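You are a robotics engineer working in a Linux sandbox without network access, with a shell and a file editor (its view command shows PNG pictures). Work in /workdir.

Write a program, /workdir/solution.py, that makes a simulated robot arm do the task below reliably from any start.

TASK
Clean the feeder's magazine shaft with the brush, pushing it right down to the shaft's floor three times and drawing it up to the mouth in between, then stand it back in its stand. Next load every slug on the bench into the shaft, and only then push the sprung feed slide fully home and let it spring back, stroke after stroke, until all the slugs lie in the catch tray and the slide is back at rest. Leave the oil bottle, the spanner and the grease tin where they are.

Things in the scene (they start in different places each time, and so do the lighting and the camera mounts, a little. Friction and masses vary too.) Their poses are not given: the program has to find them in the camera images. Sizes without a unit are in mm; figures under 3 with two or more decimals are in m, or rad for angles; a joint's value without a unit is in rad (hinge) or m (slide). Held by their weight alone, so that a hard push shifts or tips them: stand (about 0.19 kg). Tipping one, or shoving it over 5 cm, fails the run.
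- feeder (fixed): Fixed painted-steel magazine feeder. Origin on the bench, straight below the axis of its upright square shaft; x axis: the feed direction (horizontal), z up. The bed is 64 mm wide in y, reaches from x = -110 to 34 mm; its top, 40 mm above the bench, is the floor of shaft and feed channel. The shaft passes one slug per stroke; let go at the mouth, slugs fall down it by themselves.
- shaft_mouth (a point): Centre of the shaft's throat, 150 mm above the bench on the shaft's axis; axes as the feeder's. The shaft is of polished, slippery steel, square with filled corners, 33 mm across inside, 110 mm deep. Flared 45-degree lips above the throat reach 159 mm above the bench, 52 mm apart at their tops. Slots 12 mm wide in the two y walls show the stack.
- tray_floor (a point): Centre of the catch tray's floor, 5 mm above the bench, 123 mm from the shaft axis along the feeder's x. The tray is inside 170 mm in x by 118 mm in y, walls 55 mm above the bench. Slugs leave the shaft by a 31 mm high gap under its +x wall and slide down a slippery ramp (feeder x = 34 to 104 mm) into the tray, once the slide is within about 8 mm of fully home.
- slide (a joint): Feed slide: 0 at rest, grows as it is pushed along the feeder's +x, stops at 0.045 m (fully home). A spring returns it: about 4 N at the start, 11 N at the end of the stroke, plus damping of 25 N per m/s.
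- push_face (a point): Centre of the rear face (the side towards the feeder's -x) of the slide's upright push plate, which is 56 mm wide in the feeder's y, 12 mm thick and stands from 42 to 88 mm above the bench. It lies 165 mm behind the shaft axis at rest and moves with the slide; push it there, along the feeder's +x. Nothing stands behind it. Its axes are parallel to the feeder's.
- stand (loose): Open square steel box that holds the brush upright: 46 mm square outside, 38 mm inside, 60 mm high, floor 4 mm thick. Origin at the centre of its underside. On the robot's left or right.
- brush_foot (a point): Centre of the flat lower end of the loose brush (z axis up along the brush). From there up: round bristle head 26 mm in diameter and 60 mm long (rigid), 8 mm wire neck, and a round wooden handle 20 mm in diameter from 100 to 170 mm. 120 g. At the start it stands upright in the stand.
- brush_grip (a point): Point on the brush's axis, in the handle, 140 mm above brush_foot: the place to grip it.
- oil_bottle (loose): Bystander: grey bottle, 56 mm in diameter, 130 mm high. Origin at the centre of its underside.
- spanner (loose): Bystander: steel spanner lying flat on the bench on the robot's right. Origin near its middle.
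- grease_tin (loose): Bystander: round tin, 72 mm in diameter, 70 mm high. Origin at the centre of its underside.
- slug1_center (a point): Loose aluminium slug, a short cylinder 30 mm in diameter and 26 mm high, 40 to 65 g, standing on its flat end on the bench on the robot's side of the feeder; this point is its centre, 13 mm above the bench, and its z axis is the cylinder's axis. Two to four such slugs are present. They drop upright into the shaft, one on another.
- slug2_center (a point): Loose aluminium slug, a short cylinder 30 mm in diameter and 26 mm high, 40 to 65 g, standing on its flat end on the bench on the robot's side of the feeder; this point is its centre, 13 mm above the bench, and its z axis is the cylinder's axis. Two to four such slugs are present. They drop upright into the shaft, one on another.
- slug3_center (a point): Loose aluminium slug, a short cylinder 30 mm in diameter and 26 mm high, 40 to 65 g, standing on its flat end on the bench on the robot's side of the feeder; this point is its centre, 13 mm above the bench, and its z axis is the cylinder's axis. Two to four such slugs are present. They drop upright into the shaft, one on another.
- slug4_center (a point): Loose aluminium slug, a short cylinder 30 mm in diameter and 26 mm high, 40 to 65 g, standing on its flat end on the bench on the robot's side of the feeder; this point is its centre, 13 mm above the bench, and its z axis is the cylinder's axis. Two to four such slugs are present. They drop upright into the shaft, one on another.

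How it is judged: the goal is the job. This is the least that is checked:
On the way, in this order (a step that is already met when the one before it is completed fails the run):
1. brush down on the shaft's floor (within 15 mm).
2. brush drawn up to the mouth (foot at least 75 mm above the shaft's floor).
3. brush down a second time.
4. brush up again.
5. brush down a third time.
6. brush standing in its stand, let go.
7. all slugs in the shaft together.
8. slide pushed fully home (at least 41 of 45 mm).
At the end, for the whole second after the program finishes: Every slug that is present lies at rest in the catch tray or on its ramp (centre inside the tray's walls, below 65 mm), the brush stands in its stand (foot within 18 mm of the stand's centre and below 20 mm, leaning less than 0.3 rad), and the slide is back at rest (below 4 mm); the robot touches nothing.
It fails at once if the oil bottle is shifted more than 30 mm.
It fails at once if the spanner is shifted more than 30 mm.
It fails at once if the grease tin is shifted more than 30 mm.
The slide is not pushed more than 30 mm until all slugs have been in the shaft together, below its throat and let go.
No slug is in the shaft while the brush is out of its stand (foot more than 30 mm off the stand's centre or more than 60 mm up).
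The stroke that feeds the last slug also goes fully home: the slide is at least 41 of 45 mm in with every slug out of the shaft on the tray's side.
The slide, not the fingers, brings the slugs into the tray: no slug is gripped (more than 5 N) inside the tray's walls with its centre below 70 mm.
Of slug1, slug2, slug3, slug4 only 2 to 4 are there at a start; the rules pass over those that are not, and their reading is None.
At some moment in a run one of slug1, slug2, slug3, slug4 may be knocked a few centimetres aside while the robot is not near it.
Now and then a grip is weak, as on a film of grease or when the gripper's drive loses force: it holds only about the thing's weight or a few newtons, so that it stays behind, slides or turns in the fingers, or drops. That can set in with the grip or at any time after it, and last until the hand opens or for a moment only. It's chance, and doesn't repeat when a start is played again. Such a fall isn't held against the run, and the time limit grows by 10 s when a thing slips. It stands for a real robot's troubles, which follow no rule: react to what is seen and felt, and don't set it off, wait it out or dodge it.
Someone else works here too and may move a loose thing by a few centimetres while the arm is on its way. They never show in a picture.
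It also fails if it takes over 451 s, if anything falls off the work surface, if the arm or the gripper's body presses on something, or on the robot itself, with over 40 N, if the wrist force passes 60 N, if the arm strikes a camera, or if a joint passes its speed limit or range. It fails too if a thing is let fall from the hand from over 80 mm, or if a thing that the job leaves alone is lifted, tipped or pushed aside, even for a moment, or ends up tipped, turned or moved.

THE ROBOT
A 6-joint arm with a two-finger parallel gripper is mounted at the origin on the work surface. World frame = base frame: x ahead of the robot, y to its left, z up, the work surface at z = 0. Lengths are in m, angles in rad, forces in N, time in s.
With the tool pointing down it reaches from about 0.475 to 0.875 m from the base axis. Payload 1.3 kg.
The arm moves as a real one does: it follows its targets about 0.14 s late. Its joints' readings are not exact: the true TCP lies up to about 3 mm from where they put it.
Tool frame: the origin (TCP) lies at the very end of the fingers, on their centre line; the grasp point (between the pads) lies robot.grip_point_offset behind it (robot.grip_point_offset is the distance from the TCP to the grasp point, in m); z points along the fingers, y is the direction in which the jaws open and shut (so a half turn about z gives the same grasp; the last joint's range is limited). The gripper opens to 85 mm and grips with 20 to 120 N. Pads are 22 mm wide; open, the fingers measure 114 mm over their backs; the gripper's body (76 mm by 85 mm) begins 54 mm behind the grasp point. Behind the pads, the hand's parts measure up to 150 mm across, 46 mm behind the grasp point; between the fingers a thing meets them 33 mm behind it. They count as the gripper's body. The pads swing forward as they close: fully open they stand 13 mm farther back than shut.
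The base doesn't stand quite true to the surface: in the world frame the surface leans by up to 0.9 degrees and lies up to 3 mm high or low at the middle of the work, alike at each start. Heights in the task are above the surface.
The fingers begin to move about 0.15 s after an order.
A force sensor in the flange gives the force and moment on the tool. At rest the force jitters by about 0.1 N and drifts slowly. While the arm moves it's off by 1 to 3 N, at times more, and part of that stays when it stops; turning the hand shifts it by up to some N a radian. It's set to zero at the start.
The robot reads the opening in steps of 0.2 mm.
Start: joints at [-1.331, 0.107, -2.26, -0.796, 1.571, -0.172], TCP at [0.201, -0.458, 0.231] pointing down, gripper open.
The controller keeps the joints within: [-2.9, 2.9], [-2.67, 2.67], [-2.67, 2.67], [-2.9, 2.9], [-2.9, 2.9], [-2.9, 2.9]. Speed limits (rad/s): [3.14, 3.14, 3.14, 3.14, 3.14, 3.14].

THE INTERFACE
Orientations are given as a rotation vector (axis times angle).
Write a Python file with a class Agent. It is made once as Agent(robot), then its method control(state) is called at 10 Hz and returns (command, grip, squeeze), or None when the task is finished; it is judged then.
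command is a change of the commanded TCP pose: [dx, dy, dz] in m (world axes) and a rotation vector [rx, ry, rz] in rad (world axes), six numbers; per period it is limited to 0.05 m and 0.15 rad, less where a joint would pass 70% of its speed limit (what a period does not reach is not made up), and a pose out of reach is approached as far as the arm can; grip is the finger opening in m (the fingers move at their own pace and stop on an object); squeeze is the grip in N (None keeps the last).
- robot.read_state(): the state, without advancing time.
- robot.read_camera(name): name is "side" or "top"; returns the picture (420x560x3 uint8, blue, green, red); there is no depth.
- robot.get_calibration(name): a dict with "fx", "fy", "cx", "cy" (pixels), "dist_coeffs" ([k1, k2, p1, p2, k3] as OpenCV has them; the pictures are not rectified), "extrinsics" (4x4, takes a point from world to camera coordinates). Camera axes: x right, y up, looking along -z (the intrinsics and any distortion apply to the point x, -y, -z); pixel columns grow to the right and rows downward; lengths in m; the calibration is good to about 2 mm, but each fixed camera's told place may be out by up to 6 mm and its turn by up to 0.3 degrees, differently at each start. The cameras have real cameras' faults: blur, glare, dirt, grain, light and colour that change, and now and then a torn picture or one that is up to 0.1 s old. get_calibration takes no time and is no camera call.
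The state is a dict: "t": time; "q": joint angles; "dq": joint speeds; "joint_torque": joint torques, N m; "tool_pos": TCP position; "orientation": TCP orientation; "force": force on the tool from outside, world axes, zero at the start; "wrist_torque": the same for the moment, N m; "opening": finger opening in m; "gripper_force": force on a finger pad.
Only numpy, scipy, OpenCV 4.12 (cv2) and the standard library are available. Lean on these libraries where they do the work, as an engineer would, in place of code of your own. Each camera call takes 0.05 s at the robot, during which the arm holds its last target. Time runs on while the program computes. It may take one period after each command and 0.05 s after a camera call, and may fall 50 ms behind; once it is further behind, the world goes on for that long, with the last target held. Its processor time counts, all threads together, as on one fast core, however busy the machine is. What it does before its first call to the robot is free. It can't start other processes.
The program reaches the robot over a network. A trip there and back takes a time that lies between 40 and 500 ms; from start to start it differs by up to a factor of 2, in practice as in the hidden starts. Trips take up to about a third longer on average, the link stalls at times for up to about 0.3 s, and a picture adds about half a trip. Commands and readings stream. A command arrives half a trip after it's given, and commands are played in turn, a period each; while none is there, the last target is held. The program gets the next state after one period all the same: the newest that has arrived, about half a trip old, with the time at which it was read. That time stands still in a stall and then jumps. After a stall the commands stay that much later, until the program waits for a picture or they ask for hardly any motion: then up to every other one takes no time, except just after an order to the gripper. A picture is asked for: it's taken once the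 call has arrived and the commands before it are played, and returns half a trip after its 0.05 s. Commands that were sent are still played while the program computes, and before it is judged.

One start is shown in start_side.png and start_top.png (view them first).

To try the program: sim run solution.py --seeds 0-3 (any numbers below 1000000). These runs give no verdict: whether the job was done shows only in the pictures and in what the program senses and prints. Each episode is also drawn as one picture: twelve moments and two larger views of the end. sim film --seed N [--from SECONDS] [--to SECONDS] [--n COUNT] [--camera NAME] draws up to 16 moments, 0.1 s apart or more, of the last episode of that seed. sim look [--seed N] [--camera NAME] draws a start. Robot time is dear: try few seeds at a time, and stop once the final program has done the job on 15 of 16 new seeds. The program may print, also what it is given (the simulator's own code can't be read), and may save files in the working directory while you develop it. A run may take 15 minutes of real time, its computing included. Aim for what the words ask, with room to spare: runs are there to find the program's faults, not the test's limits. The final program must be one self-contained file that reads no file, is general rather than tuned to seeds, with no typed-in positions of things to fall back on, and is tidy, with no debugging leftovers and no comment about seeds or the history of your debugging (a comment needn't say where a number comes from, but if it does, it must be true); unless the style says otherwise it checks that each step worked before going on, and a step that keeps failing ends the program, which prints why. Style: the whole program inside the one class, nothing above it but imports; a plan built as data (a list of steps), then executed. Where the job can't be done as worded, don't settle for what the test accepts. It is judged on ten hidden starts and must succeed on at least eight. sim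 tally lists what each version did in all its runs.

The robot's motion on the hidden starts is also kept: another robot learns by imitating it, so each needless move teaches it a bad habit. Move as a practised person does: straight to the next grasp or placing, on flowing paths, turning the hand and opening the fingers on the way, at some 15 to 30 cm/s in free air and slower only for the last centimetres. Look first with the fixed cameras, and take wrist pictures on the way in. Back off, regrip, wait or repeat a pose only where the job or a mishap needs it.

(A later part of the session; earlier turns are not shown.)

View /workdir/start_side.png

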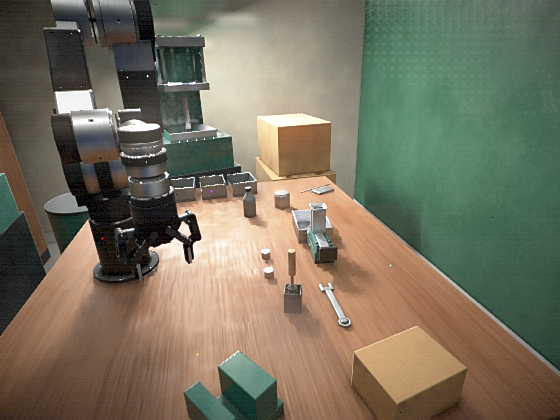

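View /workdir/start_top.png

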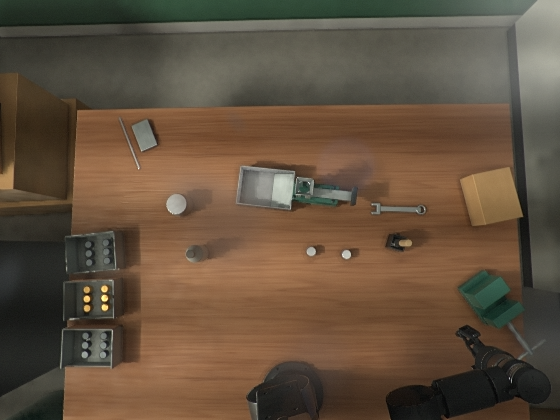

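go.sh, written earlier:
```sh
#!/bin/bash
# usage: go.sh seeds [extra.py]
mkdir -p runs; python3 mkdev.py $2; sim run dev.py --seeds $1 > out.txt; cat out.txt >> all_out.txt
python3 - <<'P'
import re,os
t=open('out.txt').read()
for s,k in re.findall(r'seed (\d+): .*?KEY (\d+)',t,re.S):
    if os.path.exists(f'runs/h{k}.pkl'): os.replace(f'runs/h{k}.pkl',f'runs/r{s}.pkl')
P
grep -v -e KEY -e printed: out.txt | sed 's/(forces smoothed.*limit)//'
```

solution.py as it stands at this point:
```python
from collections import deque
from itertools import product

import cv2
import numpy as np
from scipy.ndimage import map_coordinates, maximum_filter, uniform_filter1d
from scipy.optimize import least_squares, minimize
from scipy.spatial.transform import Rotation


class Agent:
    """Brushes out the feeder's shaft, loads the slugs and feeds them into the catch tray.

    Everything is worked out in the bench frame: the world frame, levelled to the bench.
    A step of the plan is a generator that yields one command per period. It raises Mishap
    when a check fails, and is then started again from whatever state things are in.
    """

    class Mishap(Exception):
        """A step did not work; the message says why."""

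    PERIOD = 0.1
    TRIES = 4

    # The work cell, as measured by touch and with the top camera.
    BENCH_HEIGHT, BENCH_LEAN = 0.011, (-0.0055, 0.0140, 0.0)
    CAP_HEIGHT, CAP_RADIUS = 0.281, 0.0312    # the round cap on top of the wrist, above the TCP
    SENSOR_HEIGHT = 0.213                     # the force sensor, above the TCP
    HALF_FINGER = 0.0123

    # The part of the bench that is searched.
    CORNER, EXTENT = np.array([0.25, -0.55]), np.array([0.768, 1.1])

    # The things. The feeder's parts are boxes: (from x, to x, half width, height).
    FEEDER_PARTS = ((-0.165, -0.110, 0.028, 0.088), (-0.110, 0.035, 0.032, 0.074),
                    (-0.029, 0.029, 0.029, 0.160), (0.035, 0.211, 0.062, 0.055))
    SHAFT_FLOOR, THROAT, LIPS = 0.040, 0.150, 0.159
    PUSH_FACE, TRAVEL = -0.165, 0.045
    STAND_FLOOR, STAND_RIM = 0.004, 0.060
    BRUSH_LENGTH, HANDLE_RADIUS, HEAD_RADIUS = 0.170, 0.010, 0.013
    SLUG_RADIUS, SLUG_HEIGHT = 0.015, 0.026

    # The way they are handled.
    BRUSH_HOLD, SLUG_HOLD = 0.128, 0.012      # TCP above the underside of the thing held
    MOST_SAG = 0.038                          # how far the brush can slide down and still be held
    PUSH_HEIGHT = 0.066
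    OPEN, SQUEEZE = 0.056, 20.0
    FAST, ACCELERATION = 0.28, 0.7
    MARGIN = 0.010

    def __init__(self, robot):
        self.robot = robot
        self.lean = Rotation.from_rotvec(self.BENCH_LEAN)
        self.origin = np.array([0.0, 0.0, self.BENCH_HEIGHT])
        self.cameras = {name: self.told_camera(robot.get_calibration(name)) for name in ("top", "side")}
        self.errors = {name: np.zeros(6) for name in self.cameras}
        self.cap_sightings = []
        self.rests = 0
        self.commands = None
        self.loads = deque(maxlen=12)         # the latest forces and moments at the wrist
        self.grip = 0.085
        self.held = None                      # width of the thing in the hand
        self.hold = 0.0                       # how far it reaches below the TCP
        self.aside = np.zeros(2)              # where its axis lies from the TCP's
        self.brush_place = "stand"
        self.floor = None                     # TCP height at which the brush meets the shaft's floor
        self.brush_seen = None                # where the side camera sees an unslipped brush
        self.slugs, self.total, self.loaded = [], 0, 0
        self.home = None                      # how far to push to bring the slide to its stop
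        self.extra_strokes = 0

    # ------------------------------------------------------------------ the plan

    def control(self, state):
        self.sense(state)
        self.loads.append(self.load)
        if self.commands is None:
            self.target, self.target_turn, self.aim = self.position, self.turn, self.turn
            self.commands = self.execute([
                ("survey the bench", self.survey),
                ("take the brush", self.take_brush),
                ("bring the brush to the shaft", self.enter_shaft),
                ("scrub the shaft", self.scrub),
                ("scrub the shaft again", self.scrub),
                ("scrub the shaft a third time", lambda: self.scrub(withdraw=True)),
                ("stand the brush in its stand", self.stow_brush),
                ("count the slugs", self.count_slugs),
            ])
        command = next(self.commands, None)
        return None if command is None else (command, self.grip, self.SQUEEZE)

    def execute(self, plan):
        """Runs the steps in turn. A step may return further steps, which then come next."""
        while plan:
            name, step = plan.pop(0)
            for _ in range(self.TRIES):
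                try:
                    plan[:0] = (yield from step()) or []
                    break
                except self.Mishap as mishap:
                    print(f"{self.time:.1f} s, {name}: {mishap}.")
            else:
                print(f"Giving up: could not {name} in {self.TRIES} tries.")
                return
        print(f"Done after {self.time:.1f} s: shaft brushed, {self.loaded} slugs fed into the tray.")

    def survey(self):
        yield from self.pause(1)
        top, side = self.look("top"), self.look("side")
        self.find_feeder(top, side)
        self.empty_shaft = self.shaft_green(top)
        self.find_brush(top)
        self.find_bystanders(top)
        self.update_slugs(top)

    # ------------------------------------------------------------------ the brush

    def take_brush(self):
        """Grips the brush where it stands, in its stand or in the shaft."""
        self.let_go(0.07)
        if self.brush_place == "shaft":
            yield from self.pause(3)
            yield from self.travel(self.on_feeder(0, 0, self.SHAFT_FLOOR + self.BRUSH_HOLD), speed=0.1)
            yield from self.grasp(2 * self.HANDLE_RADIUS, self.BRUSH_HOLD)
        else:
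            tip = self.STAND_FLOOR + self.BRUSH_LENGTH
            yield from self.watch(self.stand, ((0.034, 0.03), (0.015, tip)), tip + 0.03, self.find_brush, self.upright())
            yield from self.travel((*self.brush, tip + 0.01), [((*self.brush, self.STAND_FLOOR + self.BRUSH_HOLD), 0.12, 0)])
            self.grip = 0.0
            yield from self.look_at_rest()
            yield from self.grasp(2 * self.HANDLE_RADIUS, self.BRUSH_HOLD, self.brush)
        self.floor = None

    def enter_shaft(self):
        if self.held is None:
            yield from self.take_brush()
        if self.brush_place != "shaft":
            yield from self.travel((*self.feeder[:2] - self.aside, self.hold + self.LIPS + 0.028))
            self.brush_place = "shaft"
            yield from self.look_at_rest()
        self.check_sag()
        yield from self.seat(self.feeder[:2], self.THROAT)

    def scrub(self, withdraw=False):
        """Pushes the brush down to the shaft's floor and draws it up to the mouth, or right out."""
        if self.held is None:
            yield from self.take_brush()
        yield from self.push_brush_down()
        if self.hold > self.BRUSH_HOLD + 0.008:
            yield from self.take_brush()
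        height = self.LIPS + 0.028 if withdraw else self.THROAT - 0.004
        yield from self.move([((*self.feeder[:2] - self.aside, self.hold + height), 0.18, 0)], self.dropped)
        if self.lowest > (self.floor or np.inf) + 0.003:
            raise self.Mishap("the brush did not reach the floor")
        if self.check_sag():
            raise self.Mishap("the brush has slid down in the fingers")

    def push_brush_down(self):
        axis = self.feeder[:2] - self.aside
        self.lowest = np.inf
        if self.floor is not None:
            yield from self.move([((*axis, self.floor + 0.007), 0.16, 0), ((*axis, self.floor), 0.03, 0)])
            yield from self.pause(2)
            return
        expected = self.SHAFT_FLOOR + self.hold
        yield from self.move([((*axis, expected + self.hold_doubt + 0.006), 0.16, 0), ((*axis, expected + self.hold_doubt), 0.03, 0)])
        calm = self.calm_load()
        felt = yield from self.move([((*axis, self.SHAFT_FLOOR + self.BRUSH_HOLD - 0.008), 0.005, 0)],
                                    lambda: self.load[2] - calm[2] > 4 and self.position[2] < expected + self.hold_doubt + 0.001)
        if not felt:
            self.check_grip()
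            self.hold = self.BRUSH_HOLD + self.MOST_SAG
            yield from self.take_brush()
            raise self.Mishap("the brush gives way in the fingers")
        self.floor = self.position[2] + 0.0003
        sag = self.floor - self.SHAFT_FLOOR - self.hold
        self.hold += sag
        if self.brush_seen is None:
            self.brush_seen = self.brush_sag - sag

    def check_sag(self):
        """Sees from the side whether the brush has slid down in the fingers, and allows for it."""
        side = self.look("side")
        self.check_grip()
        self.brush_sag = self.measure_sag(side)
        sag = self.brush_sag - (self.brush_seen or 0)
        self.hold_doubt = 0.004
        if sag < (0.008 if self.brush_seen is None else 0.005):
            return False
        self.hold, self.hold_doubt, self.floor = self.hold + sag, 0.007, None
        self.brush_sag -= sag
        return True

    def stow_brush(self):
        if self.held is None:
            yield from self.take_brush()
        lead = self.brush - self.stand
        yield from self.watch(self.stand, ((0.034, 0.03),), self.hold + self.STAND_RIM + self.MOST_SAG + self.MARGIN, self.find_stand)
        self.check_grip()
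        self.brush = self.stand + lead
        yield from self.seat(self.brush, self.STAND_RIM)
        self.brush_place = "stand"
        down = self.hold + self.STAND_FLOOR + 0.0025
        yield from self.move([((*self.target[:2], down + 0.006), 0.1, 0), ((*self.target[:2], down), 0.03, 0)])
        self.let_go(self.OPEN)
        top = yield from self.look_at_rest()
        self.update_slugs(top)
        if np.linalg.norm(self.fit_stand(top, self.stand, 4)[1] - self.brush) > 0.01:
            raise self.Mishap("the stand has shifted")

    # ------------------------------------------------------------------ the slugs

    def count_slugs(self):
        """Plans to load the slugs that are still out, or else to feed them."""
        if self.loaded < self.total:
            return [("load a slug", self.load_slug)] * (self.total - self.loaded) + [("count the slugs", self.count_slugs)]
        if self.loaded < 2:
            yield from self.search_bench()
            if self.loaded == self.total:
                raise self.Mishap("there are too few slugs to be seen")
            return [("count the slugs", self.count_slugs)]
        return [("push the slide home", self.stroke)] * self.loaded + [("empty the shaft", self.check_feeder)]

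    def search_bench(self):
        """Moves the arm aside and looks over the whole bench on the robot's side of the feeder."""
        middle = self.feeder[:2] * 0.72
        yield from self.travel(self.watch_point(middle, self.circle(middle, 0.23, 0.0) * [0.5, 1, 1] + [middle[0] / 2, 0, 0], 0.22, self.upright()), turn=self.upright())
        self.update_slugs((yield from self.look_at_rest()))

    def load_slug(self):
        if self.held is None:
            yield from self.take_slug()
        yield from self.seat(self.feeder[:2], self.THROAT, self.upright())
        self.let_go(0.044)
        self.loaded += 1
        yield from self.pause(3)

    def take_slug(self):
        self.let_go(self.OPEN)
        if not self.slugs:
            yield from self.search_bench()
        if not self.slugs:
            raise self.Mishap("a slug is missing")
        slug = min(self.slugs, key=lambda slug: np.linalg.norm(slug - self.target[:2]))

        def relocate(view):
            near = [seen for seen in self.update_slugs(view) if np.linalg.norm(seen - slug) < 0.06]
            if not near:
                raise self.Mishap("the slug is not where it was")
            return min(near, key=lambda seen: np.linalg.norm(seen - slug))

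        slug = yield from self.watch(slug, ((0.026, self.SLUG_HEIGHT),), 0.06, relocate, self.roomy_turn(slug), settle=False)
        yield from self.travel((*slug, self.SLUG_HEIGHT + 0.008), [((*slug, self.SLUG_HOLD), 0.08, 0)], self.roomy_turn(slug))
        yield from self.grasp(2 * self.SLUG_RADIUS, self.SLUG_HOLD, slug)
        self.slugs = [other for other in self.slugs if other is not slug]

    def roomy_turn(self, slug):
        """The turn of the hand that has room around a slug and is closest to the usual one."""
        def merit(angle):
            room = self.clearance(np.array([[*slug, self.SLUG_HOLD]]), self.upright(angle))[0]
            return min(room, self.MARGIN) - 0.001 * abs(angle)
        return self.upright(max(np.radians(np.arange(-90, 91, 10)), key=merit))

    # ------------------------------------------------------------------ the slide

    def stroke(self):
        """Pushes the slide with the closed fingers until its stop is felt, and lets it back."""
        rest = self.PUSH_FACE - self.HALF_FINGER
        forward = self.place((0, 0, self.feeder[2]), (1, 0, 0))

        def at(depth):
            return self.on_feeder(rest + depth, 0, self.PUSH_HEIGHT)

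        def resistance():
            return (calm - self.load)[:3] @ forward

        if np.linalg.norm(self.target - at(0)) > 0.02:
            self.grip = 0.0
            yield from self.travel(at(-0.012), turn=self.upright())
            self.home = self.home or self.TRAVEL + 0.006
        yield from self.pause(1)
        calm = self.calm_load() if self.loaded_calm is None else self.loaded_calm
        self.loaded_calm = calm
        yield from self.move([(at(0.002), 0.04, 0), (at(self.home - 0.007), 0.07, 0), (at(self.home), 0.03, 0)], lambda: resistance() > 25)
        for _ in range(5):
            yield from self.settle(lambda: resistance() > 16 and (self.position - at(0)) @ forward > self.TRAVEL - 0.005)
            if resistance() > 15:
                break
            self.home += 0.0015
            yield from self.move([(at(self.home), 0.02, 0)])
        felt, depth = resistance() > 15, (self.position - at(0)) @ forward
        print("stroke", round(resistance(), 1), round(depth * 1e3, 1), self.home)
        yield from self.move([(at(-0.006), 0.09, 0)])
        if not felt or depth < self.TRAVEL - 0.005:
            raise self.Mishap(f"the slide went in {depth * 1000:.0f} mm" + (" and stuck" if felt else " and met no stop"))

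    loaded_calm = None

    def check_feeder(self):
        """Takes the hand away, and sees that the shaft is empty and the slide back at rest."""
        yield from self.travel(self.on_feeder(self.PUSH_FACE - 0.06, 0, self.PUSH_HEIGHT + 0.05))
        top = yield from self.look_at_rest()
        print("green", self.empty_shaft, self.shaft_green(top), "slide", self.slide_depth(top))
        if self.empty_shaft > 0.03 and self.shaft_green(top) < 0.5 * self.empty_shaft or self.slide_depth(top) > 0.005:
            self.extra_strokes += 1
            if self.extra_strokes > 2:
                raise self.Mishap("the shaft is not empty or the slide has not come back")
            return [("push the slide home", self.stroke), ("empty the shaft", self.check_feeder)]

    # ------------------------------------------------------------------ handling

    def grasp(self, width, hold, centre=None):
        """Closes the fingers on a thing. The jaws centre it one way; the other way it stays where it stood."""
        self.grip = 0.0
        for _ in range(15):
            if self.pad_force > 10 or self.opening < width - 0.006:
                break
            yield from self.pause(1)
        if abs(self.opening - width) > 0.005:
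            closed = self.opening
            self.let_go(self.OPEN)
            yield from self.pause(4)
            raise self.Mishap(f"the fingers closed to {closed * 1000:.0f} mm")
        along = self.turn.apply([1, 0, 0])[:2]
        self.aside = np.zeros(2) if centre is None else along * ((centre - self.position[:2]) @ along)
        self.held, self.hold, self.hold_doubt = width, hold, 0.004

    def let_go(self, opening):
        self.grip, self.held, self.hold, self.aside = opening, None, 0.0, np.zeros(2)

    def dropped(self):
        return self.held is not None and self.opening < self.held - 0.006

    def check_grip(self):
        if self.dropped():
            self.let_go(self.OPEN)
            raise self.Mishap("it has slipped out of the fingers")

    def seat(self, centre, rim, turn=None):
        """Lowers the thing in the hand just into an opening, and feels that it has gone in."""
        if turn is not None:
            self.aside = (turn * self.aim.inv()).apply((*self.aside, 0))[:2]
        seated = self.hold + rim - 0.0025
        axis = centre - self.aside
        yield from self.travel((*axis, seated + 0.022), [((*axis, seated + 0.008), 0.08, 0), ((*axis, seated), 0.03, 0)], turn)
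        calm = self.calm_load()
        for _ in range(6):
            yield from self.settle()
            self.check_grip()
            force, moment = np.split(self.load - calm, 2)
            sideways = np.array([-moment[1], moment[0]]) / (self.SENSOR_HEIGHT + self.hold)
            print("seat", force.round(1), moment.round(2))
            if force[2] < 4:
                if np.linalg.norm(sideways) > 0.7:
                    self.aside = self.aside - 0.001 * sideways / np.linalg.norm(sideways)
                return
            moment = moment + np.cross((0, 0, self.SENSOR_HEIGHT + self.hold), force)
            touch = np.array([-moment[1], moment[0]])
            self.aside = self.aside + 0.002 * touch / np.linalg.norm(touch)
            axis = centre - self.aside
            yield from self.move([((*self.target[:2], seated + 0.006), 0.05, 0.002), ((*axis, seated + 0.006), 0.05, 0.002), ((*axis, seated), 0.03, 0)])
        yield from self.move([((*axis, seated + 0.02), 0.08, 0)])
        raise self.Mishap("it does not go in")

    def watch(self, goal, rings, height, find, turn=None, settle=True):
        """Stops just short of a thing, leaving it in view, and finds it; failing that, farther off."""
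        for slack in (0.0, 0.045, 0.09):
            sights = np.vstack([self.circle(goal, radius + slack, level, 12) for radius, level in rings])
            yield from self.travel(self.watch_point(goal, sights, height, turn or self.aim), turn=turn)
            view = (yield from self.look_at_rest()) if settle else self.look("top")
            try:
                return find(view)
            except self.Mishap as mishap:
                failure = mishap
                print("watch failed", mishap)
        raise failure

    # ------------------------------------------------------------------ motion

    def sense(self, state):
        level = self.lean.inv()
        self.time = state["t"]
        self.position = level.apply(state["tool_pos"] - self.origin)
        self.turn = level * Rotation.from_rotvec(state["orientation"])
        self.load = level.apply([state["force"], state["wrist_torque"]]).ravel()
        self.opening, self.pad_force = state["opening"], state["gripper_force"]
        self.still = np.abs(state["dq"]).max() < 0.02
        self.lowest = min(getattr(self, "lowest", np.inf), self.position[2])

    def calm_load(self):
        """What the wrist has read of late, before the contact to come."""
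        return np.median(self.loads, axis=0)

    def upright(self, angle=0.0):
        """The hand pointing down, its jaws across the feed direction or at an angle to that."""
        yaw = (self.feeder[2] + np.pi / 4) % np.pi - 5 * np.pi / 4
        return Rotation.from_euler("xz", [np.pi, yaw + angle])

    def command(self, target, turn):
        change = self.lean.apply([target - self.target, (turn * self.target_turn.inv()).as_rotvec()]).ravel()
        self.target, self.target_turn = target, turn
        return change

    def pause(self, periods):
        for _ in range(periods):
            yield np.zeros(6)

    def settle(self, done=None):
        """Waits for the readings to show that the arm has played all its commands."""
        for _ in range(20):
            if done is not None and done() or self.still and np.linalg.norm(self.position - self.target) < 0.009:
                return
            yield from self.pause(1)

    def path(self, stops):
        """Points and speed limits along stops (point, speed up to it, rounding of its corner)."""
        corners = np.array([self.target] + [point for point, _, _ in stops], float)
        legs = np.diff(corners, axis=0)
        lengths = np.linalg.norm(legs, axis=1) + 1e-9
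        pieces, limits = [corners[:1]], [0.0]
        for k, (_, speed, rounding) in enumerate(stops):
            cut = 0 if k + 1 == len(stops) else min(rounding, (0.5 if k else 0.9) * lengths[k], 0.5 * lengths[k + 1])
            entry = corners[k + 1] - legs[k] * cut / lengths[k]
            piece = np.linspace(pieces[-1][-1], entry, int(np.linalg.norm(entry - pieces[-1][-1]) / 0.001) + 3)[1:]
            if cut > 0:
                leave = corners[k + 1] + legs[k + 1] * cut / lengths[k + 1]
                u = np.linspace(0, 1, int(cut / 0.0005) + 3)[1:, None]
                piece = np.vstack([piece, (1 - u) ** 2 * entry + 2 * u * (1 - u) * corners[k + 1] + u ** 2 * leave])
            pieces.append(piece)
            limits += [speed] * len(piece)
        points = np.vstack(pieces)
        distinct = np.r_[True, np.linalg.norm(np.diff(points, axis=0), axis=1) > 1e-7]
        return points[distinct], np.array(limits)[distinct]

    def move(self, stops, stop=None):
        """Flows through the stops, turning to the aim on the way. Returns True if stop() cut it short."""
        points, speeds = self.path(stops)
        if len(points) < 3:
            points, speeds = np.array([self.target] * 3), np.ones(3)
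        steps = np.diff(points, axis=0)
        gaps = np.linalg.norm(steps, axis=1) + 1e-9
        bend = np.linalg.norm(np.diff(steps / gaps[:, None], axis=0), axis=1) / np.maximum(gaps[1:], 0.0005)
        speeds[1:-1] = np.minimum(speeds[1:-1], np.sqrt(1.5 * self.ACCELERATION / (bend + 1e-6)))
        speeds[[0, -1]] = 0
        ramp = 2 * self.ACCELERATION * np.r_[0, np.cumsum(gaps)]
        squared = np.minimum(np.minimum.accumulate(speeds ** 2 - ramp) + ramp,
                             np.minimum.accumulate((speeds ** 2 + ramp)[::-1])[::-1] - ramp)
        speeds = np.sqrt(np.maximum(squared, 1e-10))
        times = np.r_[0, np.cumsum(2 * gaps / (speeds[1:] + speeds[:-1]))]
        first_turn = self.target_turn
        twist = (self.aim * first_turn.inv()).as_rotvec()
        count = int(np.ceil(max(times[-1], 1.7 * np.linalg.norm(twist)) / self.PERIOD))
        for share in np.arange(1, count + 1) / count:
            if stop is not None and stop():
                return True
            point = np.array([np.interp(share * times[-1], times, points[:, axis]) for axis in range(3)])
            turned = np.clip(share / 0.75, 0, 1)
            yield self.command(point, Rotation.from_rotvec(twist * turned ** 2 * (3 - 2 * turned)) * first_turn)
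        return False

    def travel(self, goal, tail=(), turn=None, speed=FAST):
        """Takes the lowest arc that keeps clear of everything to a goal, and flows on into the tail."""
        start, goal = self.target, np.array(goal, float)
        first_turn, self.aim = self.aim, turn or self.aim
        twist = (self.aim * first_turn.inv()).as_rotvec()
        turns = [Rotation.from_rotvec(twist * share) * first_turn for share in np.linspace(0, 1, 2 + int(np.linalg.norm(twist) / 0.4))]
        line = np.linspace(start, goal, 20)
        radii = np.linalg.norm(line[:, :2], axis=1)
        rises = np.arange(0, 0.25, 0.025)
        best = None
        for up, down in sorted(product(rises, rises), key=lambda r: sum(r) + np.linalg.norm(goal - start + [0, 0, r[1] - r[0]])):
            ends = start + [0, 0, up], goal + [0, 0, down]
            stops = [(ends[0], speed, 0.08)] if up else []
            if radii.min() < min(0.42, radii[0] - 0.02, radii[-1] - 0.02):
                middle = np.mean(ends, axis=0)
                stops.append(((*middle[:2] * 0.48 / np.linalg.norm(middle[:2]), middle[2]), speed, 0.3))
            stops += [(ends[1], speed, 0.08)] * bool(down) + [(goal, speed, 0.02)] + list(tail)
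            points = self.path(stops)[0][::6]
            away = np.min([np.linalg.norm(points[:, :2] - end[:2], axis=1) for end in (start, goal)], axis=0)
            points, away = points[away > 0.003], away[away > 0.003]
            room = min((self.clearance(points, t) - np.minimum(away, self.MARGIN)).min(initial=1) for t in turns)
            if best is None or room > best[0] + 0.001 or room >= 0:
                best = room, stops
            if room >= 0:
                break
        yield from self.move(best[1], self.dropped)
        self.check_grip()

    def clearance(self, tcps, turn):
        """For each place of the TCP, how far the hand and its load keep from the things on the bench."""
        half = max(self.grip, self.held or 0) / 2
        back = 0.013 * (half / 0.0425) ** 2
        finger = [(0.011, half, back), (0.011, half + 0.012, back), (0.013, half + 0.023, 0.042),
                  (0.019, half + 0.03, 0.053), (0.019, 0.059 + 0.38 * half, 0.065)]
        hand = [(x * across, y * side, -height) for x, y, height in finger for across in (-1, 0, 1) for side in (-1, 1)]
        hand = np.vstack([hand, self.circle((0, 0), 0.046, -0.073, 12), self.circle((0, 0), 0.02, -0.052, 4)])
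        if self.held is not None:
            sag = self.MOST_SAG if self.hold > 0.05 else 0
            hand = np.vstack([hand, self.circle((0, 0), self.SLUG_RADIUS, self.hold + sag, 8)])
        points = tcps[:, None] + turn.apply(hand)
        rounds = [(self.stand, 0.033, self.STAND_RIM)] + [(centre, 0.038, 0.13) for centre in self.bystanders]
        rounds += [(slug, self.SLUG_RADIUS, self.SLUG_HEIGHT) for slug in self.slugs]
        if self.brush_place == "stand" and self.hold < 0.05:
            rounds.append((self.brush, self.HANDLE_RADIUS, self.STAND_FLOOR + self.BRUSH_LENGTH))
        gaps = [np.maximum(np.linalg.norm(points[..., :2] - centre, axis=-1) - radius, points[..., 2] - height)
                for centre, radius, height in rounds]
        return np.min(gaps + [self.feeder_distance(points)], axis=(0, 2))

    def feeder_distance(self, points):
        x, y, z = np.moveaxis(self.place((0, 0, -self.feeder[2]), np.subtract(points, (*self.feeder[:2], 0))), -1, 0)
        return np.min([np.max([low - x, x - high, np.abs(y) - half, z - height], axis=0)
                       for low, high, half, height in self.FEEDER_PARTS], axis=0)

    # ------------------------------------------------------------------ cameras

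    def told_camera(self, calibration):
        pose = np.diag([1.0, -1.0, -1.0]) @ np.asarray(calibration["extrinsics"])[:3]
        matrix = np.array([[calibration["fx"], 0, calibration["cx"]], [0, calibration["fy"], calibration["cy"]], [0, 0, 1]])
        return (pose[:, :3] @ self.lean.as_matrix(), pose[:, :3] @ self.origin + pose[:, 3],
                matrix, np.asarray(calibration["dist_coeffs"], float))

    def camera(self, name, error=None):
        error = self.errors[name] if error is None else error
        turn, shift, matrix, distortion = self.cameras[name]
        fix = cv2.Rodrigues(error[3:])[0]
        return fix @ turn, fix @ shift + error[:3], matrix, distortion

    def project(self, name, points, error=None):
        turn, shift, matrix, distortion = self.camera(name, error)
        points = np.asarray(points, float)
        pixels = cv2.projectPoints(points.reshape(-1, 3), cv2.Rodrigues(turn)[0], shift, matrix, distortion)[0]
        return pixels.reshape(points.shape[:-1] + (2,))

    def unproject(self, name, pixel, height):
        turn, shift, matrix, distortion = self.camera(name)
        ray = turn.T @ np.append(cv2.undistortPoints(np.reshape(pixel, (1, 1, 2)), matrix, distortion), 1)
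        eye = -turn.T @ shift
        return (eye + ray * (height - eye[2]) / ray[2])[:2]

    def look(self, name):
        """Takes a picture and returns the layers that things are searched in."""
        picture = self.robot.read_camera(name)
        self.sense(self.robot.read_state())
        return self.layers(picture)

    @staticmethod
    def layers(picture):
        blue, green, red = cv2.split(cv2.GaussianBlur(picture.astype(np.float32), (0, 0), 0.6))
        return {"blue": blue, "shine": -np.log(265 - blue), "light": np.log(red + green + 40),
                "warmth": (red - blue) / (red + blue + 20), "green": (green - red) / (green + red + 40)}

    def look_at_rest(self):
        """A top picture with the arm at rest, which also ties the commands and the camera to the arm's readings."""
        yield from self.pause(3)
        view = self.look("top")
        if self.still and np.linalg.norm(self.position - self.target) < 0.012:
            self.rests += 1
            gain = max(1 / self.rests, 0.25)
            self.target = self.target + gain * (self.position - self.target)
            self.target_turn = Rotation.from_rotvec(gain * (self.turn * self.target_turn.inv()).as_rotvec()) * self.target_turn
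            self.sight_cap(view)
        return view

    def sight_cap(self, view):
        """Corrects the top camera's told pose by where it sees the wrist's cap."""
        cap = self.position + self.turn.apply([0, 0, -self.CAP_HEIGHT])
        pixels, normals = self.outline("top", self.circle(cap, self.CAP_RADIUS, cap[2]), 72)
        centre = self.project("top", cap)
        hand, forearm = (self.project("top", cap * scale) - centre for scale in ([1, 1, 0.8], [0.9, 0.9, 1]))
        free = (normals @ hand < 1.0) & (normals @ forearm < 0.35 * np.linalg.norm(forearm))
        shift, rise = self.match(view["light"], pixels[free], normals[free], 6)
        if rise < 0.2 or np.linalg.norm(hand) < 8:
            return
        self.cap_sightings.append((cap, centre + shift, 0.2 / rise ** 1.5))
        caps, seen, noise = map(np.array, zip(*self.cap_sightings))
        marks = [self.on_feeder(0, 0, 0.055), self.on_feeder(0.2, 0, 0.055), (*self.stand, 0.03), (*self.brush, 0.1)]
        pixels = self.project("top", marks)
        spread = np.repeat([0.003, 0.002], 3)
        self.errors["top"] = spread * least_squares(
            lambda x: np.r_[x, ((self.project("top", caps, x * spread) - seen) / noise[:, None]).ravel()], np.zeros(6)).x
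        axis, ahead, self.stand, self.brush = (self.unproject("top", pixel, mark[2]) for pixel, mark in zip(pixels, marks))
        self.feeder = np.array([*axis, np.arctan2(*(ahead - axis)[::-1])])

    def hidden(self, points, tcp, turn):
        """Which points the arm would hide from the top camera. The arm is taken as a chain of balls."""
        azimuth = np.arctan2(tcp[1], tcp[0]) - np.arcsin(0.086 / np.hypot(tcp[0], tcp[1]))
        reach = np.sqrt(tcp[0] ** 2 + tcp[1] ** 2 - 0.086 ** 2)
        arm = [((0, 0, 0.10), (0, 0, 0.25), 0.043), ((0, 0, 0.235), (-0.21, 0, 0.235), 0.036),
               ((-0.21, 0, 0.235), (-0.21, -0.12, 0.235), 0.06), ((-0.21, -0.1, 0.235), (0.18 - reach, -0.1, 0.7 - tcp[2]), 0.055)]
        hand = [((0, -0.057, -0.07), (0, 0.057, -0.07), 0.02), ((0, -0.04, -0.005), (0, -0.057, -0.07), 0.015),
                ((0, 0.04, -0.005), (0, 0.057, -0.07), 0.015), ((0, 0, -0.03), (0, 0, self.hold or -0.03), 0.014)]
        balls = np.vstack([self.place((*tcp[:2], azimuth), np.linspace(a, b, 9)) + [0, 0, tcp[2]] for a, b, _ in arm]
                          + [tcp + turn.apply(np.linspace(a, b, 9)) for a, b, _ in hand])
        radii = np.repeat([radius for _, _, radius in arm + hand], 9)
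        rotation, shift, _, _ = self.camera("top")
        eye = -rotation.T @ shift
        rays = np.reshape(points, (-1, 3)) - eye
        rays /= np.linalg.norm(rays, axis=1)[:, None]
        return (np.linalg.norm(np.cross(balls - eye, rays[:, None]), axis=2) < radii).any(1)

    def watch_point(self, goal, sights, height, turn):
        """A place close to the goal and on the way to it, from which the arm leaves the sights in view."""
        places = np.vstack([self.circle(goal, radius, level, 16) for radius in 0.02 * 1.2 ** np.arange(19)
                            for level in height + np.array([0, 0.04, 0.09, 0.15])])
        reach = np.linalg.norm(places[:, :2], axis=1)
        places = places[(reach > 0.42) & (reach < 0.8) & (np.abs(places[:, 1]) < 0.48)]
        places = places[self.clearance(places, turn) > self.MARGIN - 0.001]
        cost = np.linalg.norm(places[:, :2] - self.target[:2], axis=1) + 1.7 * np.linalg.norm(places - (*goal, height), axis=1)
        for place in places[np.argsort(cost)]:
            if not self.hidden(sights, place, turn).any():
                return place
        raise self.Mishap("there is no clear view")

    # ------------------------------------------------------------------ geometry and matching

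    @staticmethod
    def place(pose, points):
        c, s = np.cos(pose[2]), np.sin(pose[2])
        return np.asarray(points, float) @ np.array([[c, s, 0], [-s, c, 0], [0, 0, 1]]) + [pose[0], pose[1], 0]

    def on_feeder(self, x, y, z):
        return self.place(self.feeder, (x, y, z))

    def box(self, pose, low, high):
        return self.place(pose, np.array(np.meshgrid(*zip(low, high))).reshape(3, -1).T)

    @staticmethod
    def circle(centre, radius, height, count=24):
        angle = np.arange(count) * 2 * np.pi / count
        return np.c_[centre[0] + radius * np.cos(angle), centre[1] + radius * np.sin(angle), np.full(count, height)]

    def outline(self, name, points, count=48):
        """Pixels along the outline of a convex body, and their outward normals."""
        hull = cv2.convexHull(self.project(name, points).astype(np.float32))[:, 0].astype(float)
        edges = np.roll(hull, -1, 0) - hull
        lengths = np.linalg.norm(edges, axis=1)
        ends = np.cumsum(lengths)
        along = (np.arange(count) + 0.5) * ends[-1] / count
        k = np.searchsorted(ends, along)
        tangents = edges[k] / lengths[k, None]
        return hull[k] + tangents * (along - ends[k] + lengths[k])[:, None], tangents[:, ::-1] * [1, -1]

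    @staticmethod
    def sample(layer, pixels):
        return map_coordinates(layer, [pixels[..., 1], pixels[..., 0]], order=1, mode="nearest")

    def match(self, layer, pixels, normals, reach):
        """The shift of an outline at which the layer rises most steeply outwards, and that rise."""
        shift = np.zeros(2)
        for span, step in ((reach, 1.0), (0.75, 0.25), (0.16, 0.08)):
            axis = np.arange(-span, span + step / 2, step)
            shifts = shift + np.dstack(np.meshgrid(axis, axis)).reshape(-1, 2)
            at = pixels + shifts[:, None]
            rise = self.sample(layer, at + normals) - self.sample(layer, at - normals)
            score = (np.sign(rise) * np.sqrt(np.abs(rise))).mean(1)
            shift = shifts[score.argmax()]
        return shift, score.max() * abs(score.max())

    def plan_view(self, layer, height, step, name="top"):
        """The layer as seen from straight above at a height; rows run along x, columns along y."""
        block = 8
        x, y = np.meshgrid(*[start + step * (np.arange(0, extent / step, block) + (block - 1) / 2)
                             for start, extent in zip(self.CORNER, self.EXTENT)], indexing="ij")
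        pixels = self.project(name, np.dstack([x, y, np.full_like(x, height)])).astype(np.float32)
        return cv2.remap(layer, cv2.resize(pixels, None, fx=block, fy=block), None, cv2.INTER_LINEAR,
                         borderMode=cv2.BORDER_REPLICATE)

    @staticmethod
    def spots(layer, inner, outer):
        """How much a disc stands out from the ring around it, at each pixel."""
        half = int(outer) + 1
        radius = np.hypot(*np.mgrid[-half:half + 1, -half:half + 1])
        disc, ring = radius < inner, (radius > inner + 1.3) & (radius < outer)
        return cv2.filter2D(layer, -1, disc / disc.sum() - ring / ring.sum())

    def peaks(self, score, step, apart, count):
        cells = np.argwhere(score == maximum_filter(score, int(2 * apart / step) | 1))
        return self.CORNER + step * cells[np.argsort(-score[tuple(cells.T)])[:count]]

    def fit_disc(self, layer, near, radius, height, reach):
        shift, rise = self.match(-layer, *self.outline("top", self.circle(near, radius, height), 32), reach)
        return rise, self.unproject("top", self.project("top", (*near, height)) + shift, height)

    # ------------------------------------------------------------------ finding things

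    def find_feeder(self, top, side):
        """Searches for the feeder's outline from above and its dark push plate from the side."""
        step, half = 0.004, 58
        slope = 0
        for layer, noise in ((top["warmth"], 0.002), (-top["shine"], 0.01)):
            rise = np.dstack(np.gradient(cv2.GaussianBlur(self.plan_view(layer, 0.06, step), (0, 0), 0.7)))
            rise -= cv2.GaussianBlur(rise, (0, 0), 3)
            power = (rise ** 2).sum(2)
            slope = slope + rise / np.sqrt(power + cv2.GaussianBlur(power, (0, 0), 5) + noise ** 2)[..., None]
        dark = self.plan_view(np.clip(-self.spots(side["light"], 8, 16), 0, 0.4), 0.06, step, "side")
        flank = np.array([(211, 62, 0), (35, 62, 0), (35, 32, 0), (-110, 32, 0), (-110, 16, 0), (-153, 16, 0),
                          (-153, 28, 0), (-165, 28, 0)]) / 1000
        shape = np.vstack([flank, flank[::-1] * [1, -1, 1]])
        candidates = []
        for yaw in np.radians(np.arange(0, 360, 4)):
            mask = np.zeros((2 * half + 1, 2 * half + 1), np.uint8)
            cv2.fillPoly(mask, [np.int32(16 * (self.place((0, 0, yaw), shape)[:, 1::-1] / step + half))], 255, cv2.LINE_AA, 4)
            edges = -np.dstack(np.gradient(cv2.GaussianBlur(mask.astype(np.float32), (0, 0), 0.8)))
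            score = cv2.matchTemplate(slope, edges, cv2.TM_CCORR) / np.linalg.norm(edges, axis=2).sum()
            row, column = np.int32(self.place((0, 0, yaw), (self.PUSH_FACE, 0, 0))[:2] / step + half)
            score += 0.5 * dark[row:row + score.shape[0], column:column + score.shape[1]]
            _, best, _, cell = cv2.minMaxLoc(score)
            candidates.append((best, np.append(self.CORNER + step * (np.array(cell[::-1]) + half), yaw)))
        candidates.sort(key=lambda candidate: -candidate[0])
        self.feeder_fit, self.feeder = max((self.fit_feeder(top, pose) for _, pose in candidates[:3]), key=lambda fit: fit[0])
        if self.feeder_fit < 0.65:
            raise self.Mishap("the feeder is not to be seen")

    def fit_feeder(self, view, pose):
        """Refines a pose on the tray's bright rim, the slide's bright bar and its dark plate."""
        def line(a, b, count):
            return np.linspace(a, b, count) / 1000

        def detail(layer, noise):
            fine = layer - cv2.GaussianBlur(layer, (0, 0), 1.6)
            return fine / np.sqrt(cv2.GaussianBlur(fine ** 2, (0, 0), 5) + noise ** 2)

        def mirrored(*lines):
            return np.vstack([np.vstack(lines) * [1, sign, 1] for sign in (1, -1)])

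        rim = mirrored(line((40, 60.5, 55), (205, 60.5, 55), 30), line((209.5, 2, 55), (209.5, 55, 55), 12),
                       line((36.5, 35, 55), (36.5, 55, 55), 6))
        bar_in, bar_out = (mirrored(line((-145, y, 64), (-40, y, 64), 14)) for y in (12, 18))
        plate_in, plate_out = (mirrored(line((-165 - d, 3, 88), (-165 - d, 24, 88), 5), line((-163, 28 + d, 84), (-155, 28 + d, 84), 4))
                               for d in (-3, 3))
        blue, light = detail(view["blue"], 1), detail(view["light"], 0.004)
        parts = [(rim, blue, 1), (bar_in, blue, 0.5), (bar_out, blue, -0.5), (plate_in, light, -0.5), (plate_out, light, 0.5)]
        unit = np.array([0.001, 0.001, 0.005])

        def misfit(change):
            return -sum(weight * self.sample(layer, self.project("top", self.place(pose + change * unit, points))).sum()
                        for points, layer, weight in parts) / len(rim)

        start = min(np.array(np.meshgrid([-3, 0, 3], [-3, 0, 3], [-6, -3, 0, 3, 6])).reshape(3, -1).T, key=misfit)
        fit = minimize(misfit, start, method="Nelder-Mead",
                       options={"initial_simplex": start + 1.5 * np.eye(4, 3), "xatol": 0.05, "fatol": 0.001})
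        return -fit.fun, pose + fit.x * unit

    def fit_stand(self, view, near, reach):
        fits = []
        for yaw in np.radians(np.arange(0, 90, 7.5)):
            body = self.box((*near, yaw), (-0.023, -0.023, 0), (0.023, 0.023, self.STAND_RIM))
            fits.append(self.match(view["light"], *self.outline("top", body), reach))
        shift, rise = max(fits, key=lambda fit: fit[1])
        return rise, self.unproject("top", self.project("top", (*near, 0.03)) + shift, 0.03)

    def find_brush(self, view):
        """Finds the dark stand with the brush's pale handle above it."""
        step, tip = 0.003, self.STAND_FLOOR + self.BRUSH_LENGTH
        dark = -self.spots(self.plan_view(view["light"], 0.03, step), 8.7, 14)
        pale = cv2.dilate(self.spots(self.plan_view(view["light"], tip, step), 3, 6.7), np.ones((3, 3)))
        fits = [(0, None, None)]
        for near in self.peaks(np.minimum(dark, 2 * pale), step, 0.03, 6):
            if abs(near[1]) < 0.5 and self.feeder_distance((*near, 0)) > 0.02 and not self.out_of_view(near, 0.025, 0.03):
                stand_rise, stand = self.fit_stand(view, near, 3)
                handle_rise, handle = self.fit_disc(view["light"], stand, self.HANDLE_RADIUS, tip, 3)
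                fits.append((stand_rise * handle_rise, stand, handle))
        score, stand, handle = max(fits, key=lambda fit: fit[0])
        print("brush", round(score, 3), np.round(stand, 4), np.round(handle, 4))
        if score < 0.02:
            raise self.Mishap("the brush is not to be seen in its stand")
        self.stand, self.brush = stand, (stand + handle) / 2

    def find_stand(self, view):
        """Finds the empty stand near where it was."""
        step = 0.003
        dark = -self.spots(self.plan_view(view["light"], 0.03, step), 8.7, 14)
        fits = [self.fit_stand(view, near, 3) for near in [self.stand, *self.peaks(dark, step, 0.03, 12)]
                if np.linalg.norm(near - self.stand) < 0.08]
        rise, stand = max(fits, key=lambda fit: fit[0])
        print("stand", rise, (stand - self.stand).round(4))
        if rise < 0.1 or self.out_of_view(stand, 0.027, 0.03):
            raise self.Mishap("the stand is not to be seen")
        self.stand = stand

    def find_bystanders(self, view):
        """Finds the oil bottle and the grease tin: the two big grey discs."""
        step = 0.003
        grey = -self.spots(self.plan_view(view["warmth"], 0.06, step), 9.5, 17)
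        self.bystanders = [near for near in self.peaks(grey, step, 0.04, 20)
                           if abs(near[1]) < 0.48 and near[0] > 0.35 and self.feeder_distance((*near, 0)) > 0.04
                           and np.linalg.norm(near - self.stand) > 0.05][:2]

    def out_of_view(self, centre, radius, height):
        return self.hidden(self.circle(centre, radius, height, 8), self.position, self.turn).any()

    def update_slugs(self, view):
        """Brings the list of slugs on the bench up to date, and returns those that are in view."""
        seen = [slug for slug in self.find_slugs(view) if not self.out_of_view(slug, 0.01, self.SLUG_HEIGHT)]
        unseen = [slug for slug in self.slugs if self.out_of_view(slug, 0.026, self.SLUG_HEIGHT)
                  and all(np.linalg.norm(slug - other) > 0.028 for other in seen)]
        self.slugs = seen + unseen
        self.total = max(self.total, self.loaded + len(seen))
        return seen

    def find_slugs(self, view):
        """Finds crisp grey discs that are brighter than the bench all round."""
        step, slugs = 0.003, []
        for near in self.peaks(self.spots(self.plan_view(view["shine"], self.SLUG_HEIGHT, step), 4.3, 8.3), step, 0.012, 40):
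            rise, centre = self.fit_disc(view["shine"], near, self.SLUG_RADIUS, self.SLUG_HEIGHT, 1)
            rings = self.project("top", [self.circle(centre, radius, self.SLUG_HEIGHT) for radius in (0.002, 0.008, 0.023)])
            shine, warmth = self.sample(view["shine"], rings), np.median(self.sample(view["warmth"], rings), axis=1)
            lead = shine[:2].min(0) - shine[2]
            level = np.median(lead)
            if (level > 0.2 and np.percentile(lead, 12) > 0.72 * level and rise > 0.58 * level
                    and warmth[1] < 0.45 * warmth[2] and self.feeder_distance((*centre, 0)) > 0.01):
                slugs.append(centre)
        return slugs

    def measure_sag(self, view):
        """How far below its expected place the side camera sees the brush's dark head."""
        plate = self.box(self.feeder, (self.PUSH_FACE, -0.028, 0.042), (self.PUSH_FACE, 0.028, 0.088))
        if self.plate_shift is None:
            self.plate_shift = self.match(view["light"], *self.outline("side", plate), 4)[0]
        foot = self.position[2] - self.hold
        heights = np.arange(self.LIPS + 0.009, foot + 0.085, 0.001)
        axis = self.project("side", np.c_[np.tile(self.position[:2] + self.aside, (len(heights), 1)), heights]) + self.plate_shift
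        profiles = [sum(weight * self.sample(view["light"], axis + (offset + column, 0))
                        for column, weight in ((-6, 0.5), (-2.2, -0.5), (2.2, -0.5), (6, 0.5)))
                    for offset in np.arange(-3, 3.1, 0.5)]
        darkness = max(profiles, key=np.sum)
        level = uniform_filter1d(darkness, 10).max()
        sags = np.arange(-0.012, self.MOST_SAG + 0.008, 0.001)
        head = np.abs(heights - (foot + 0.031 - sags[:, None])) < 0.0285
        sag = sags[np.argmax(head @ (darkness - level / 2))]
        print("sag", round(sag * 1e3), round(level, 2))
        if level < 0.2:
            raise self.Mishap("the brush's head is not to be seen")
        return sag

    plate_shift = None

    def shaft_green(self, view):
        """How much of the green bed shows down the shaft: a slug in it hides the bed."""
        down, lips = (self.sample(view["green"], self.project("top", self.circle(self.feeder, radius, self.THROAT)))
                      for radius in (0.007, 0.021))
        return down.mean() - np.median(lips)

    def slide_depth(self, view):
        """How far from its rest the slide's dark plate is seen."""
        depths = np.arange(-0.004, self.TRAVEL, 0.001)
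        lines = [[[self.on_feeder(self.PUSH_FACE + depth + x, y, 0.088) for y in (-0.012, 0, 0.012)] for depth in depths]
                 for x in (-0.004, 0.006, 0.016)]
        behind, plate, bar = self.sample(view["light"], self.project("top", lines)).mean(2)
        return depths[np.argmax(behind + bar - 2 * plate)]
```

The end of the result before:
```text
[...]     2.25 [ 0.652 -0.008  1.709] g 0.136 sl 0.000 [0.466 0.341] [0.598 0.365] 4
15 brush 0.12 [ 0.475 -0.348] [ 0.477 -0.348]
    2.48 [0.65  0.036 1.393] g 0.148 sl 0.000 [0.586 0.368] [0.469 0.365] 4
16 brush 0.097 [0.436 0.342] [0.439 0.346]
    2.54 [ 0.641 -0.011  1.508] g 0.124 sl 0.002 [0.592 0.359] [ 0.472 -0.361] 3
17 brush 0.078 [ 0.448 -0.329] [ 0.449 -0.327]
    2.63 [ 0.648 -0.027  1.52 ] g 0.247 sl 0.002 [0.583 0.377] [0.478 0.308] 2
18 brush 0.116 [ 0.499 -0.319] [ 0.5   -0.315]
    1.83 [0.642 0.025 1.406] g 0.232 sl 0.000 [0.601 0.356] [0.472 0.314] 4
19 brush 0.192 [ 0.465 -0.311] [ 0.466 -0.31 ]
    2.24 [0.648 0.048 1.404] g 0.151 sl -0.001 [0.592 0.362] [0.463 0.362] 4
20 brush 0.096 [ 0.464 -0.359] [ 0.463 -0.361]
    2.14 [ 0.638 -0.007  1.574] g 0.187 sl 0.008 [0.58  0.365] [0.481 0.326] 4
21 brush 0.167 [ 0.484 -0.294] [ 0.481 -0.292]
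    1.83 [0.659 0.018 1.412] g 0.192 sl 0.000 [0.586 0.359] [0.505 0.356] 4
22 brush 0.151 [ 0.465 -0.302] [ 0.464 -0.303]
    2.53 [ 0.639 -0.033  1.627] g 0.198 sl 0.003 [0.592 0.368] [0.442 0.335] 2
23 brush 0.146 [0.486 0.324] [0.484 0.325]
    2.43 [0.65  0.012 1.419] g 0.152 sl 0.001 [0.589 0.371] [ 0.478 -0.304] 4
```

```bash
cd /workdir; python3 - <<'E'
s=open('solution.py').read()
i=s.index("    def slide_depth")
s=s[:i]+'''    def slide_strip(self, view):
        """A picture of the push plate's path, one column to the millimetre."""
        x, y = np.meshgrid(self.PUSH_FACE + np.arange(-0.02, 0.08, 0.001), np.arange(-0.034, 0.035, 0.002))
        pixels = self.project("top", self.place(self.feeder, np.dstack([x, y, np.full_like(x, 0.088)])))
        return self.sample(view["warmth"], pixels)

    def slide_depth(self, view):
        """How far the push plate is seen from where it rested at the start."""
        score = cv2.matchTemplate(self.slide_strip(view), self.slide_at_rest[:, 8:48], cv2.TM_CCOEFF_NORMED)
        return (score.argmax() - 8) / 1000
'''
s=s.replace("        self.find_brush(top)\n","        self.slide_at_rest = self.slide_strip(top)\n        self.find_brush(top)\n")
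s=s.replace("self.feeder_fit < 0.65","self.feeder_fit < 0.85").replace("and near[0] > 0.35","and 0.35 < near[0] < 0.72")
open('solution.py','w').write(s)
E
./go.sh 0,8,11,12
```

```text
seed 0: ran (76.83 s, 0.77 s of it while the program computed)
  peaks : {'wrist_N': 21.79, 'joint_speed': 0.41}; upsets: ['slug1 knocked at 54.5 s']
    brush 0.117 [0.4779 0.3553] [0.4761 0.3591]
    brush 0.104 [0.4709 0.3577] [0.4695 0.3615]
    sag -3 1.13
    seat [ 0.  -0.1 -0.5] [-0.03 -0.09 -0.  ]
    sag 1 0.88
    sag 1 0.97
    sag 1 0.95
    stand 0.39422345 [0.     0.0003]
    seat [-0.4  0.3  0.2] [0.02 0.   0.01]
    seat [ 8.2  0.5 -0.4] [ 0.06 -1.85  0.01]
    seat [1.3 1.8 7.8] [ 0.12 -0.2  -0.01]
    seat [1.4 1.5 7.5] [ 0.08 -0.22 -0.  ]
    seat [11.4 -1.2 -2.3] [-0.44 -2.45  0.03]
    seat [ 1.4 -0.3  7.1] [-0.01 -0.2  -0.  ]
    seat [ 1.4 -0.6  6.4] [-0.04 -0.22 -0.  ]
    seat [ 6.5 -0.5 -0.8] [ 0.14 -1.34  0.  ]
    seat [1.7 1.1 6.3] [ 0.17 -0.23 -0.02]
    seat [1.6 1.1 6.8] [ 0.2  -0.15 -0.02]
    seat [ 7.   0.6 -1.4] [ 0.18 -1.51  0.02]
    stroke 17.0 46.0 0.0555
    stroke 16.8 46.0 0.0555
    stroke 17.1 46.0 0.0555
    stroke 16.8 46.0 0.0555
    green 0.17844707 0.17600499 slide 0.0
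    Done after 75.4 s: shaft brushed, 4 slugs fed into the tray.
seed 8: ran (78.13 s, 0.76 s of it while the program computed)
  peaks : {'wrist_N': 21.93, 'joint_speed': 0.39}; upsets: ['slug4 knocked at 15.6 s', 'slug1 was moved 16 mm at 36.3 s']
    brush 0.234 [ 0.4904 -0.3398] [ 0.4889 -0.3393]
    brush 0.185 [ 0.4945 -0.3333] [ 0.4925 -0.3315]
    sag 3 0.77
    seat [ 0.5  0.  -0.5] [-0.01  0.01  0.  ]
    sag 13 0.68
    15.8 s, scrub the shaft: the brush has slid down in the fingers.
    sag 6 0.79
    sag 3 0.73
    sag 6 0.78
    stand 0.5089371 [0.0002 0.0008]
    seat [-0.4  0.1  0.3] [ 0.01 -0.01  0.01]
    seat [-0.6  0.7  0.9] [-0.01  0.02 -0.  ]
    seat [-0.1 -0.3 -0.4] [ 0.01  0.01 -0.  ]
    seat [-0.5 -0.4 -0.1] [ 0. -0. -0.]
    seat [ 0.2 -0.4  0.4] [ 0.01 -0.   -0.  ]
    stroke 15.7 45.0 0.051
    stroke 16.6 45.0 0.051
    stroke 16.6 45.0 0.051
    stroke 16.1 45.0 0.051
    green 0.09133331 0.09435287 slide 0.0
    Done after 76.7 s: shaft brushed, 4 slugs fed into the tray.
seed 11: ran (36.78 s, 0.55 s of it while the program computed)
  peaks : {'wrist_N': 11.43, 'joint_speed': 0.43}; upsets: ['slug3 knocked at 23.3 s']
    brush 0.038 [ 0.4425 -0.3027] [ 0.4418 -0.3048]
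    brush 0.027 [ 0.4507 -0.3002] [ 0.4481 -0.2888]
    sag 3 0.67
    seat [ 2.2  1.8 -0.6] [ 0.71 -0.67  0.01]
    sag 14 0.42
    15.0 s, scrub the shaft: the brush has slid down in the fingers.
    sag 13 0.55
    22.1 s, scrub the shaft: the brush has slid down in the fingers.
    sag 9 0.54
    29.1 s, scrub the shaft: the brush has slid down in the fingers.
    sag 9 0.48
    35.3 s, scrub the shaft: the brush has slid down in the fingers.
    Giving up: could not scrub the shaft in 4 tries.
seed 12: ran (72.36 s, 0.75 s of it while the program computed)
  peaks : {'wrist_N': 23.23, 'joint_speed': 0.36}; upsets: ['slug2 knocked at 15.2 s']
    brush 0.115 [0.4903 0.3551] [0.4939 0.355 ]
    brush 0.105 [0.49   0.3573] [0.4958 0.3565]
    sag -1 1.11
    seat [ 0.6 -0.  -0.2] [ 0.02  0.02 -0.01]
    sag -12 0.65
    sag -1 1.17
    sag 2 1.2
    stand 0.42193916 [ 0.0007 -0.0019]
    seat [-0.6  0.6  0.3] [-0.02 -0.03  0.01]
    watch failed the slug is not where it was
    seat [ 0.  -0.1 -0.1] [ 0.02  0.02 -0.01]
    seat [-0.5 -0.1 -0. ] [ 0.   -0.04  0.01]
    seat [ 0.8 -0.   0.5] [-0.03 -0.01  0.01]
    seat [-3.5  2.7  8.9] [ 0.43  0.69 -0.05]
    seat [0.1 0.4 0.4] [-0.02  0.01  0.01]
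    stroke 16.6 45.2 0.0555
    stroke 18.7 45.2 0.0555
    stroke 19.0 45.2 0.0555
    stroke 19.4 45.2 0.0555
    green 0.19082582 0.2118929 slide 0.0
    Done after 70.9 s: shaft brushed, 4 slugs fed into the tray.
seed 0 drawn, picture: /workdir/pics/film_49_0.png
seed 8 drawn, picture: /workdir/pics/film_49_8.png
seed 11 drawn, picture: /workdir/pics/film_49_11.png
seed 12 drawn, picture: /workdir/pics/film_49_12.png
4 run
```

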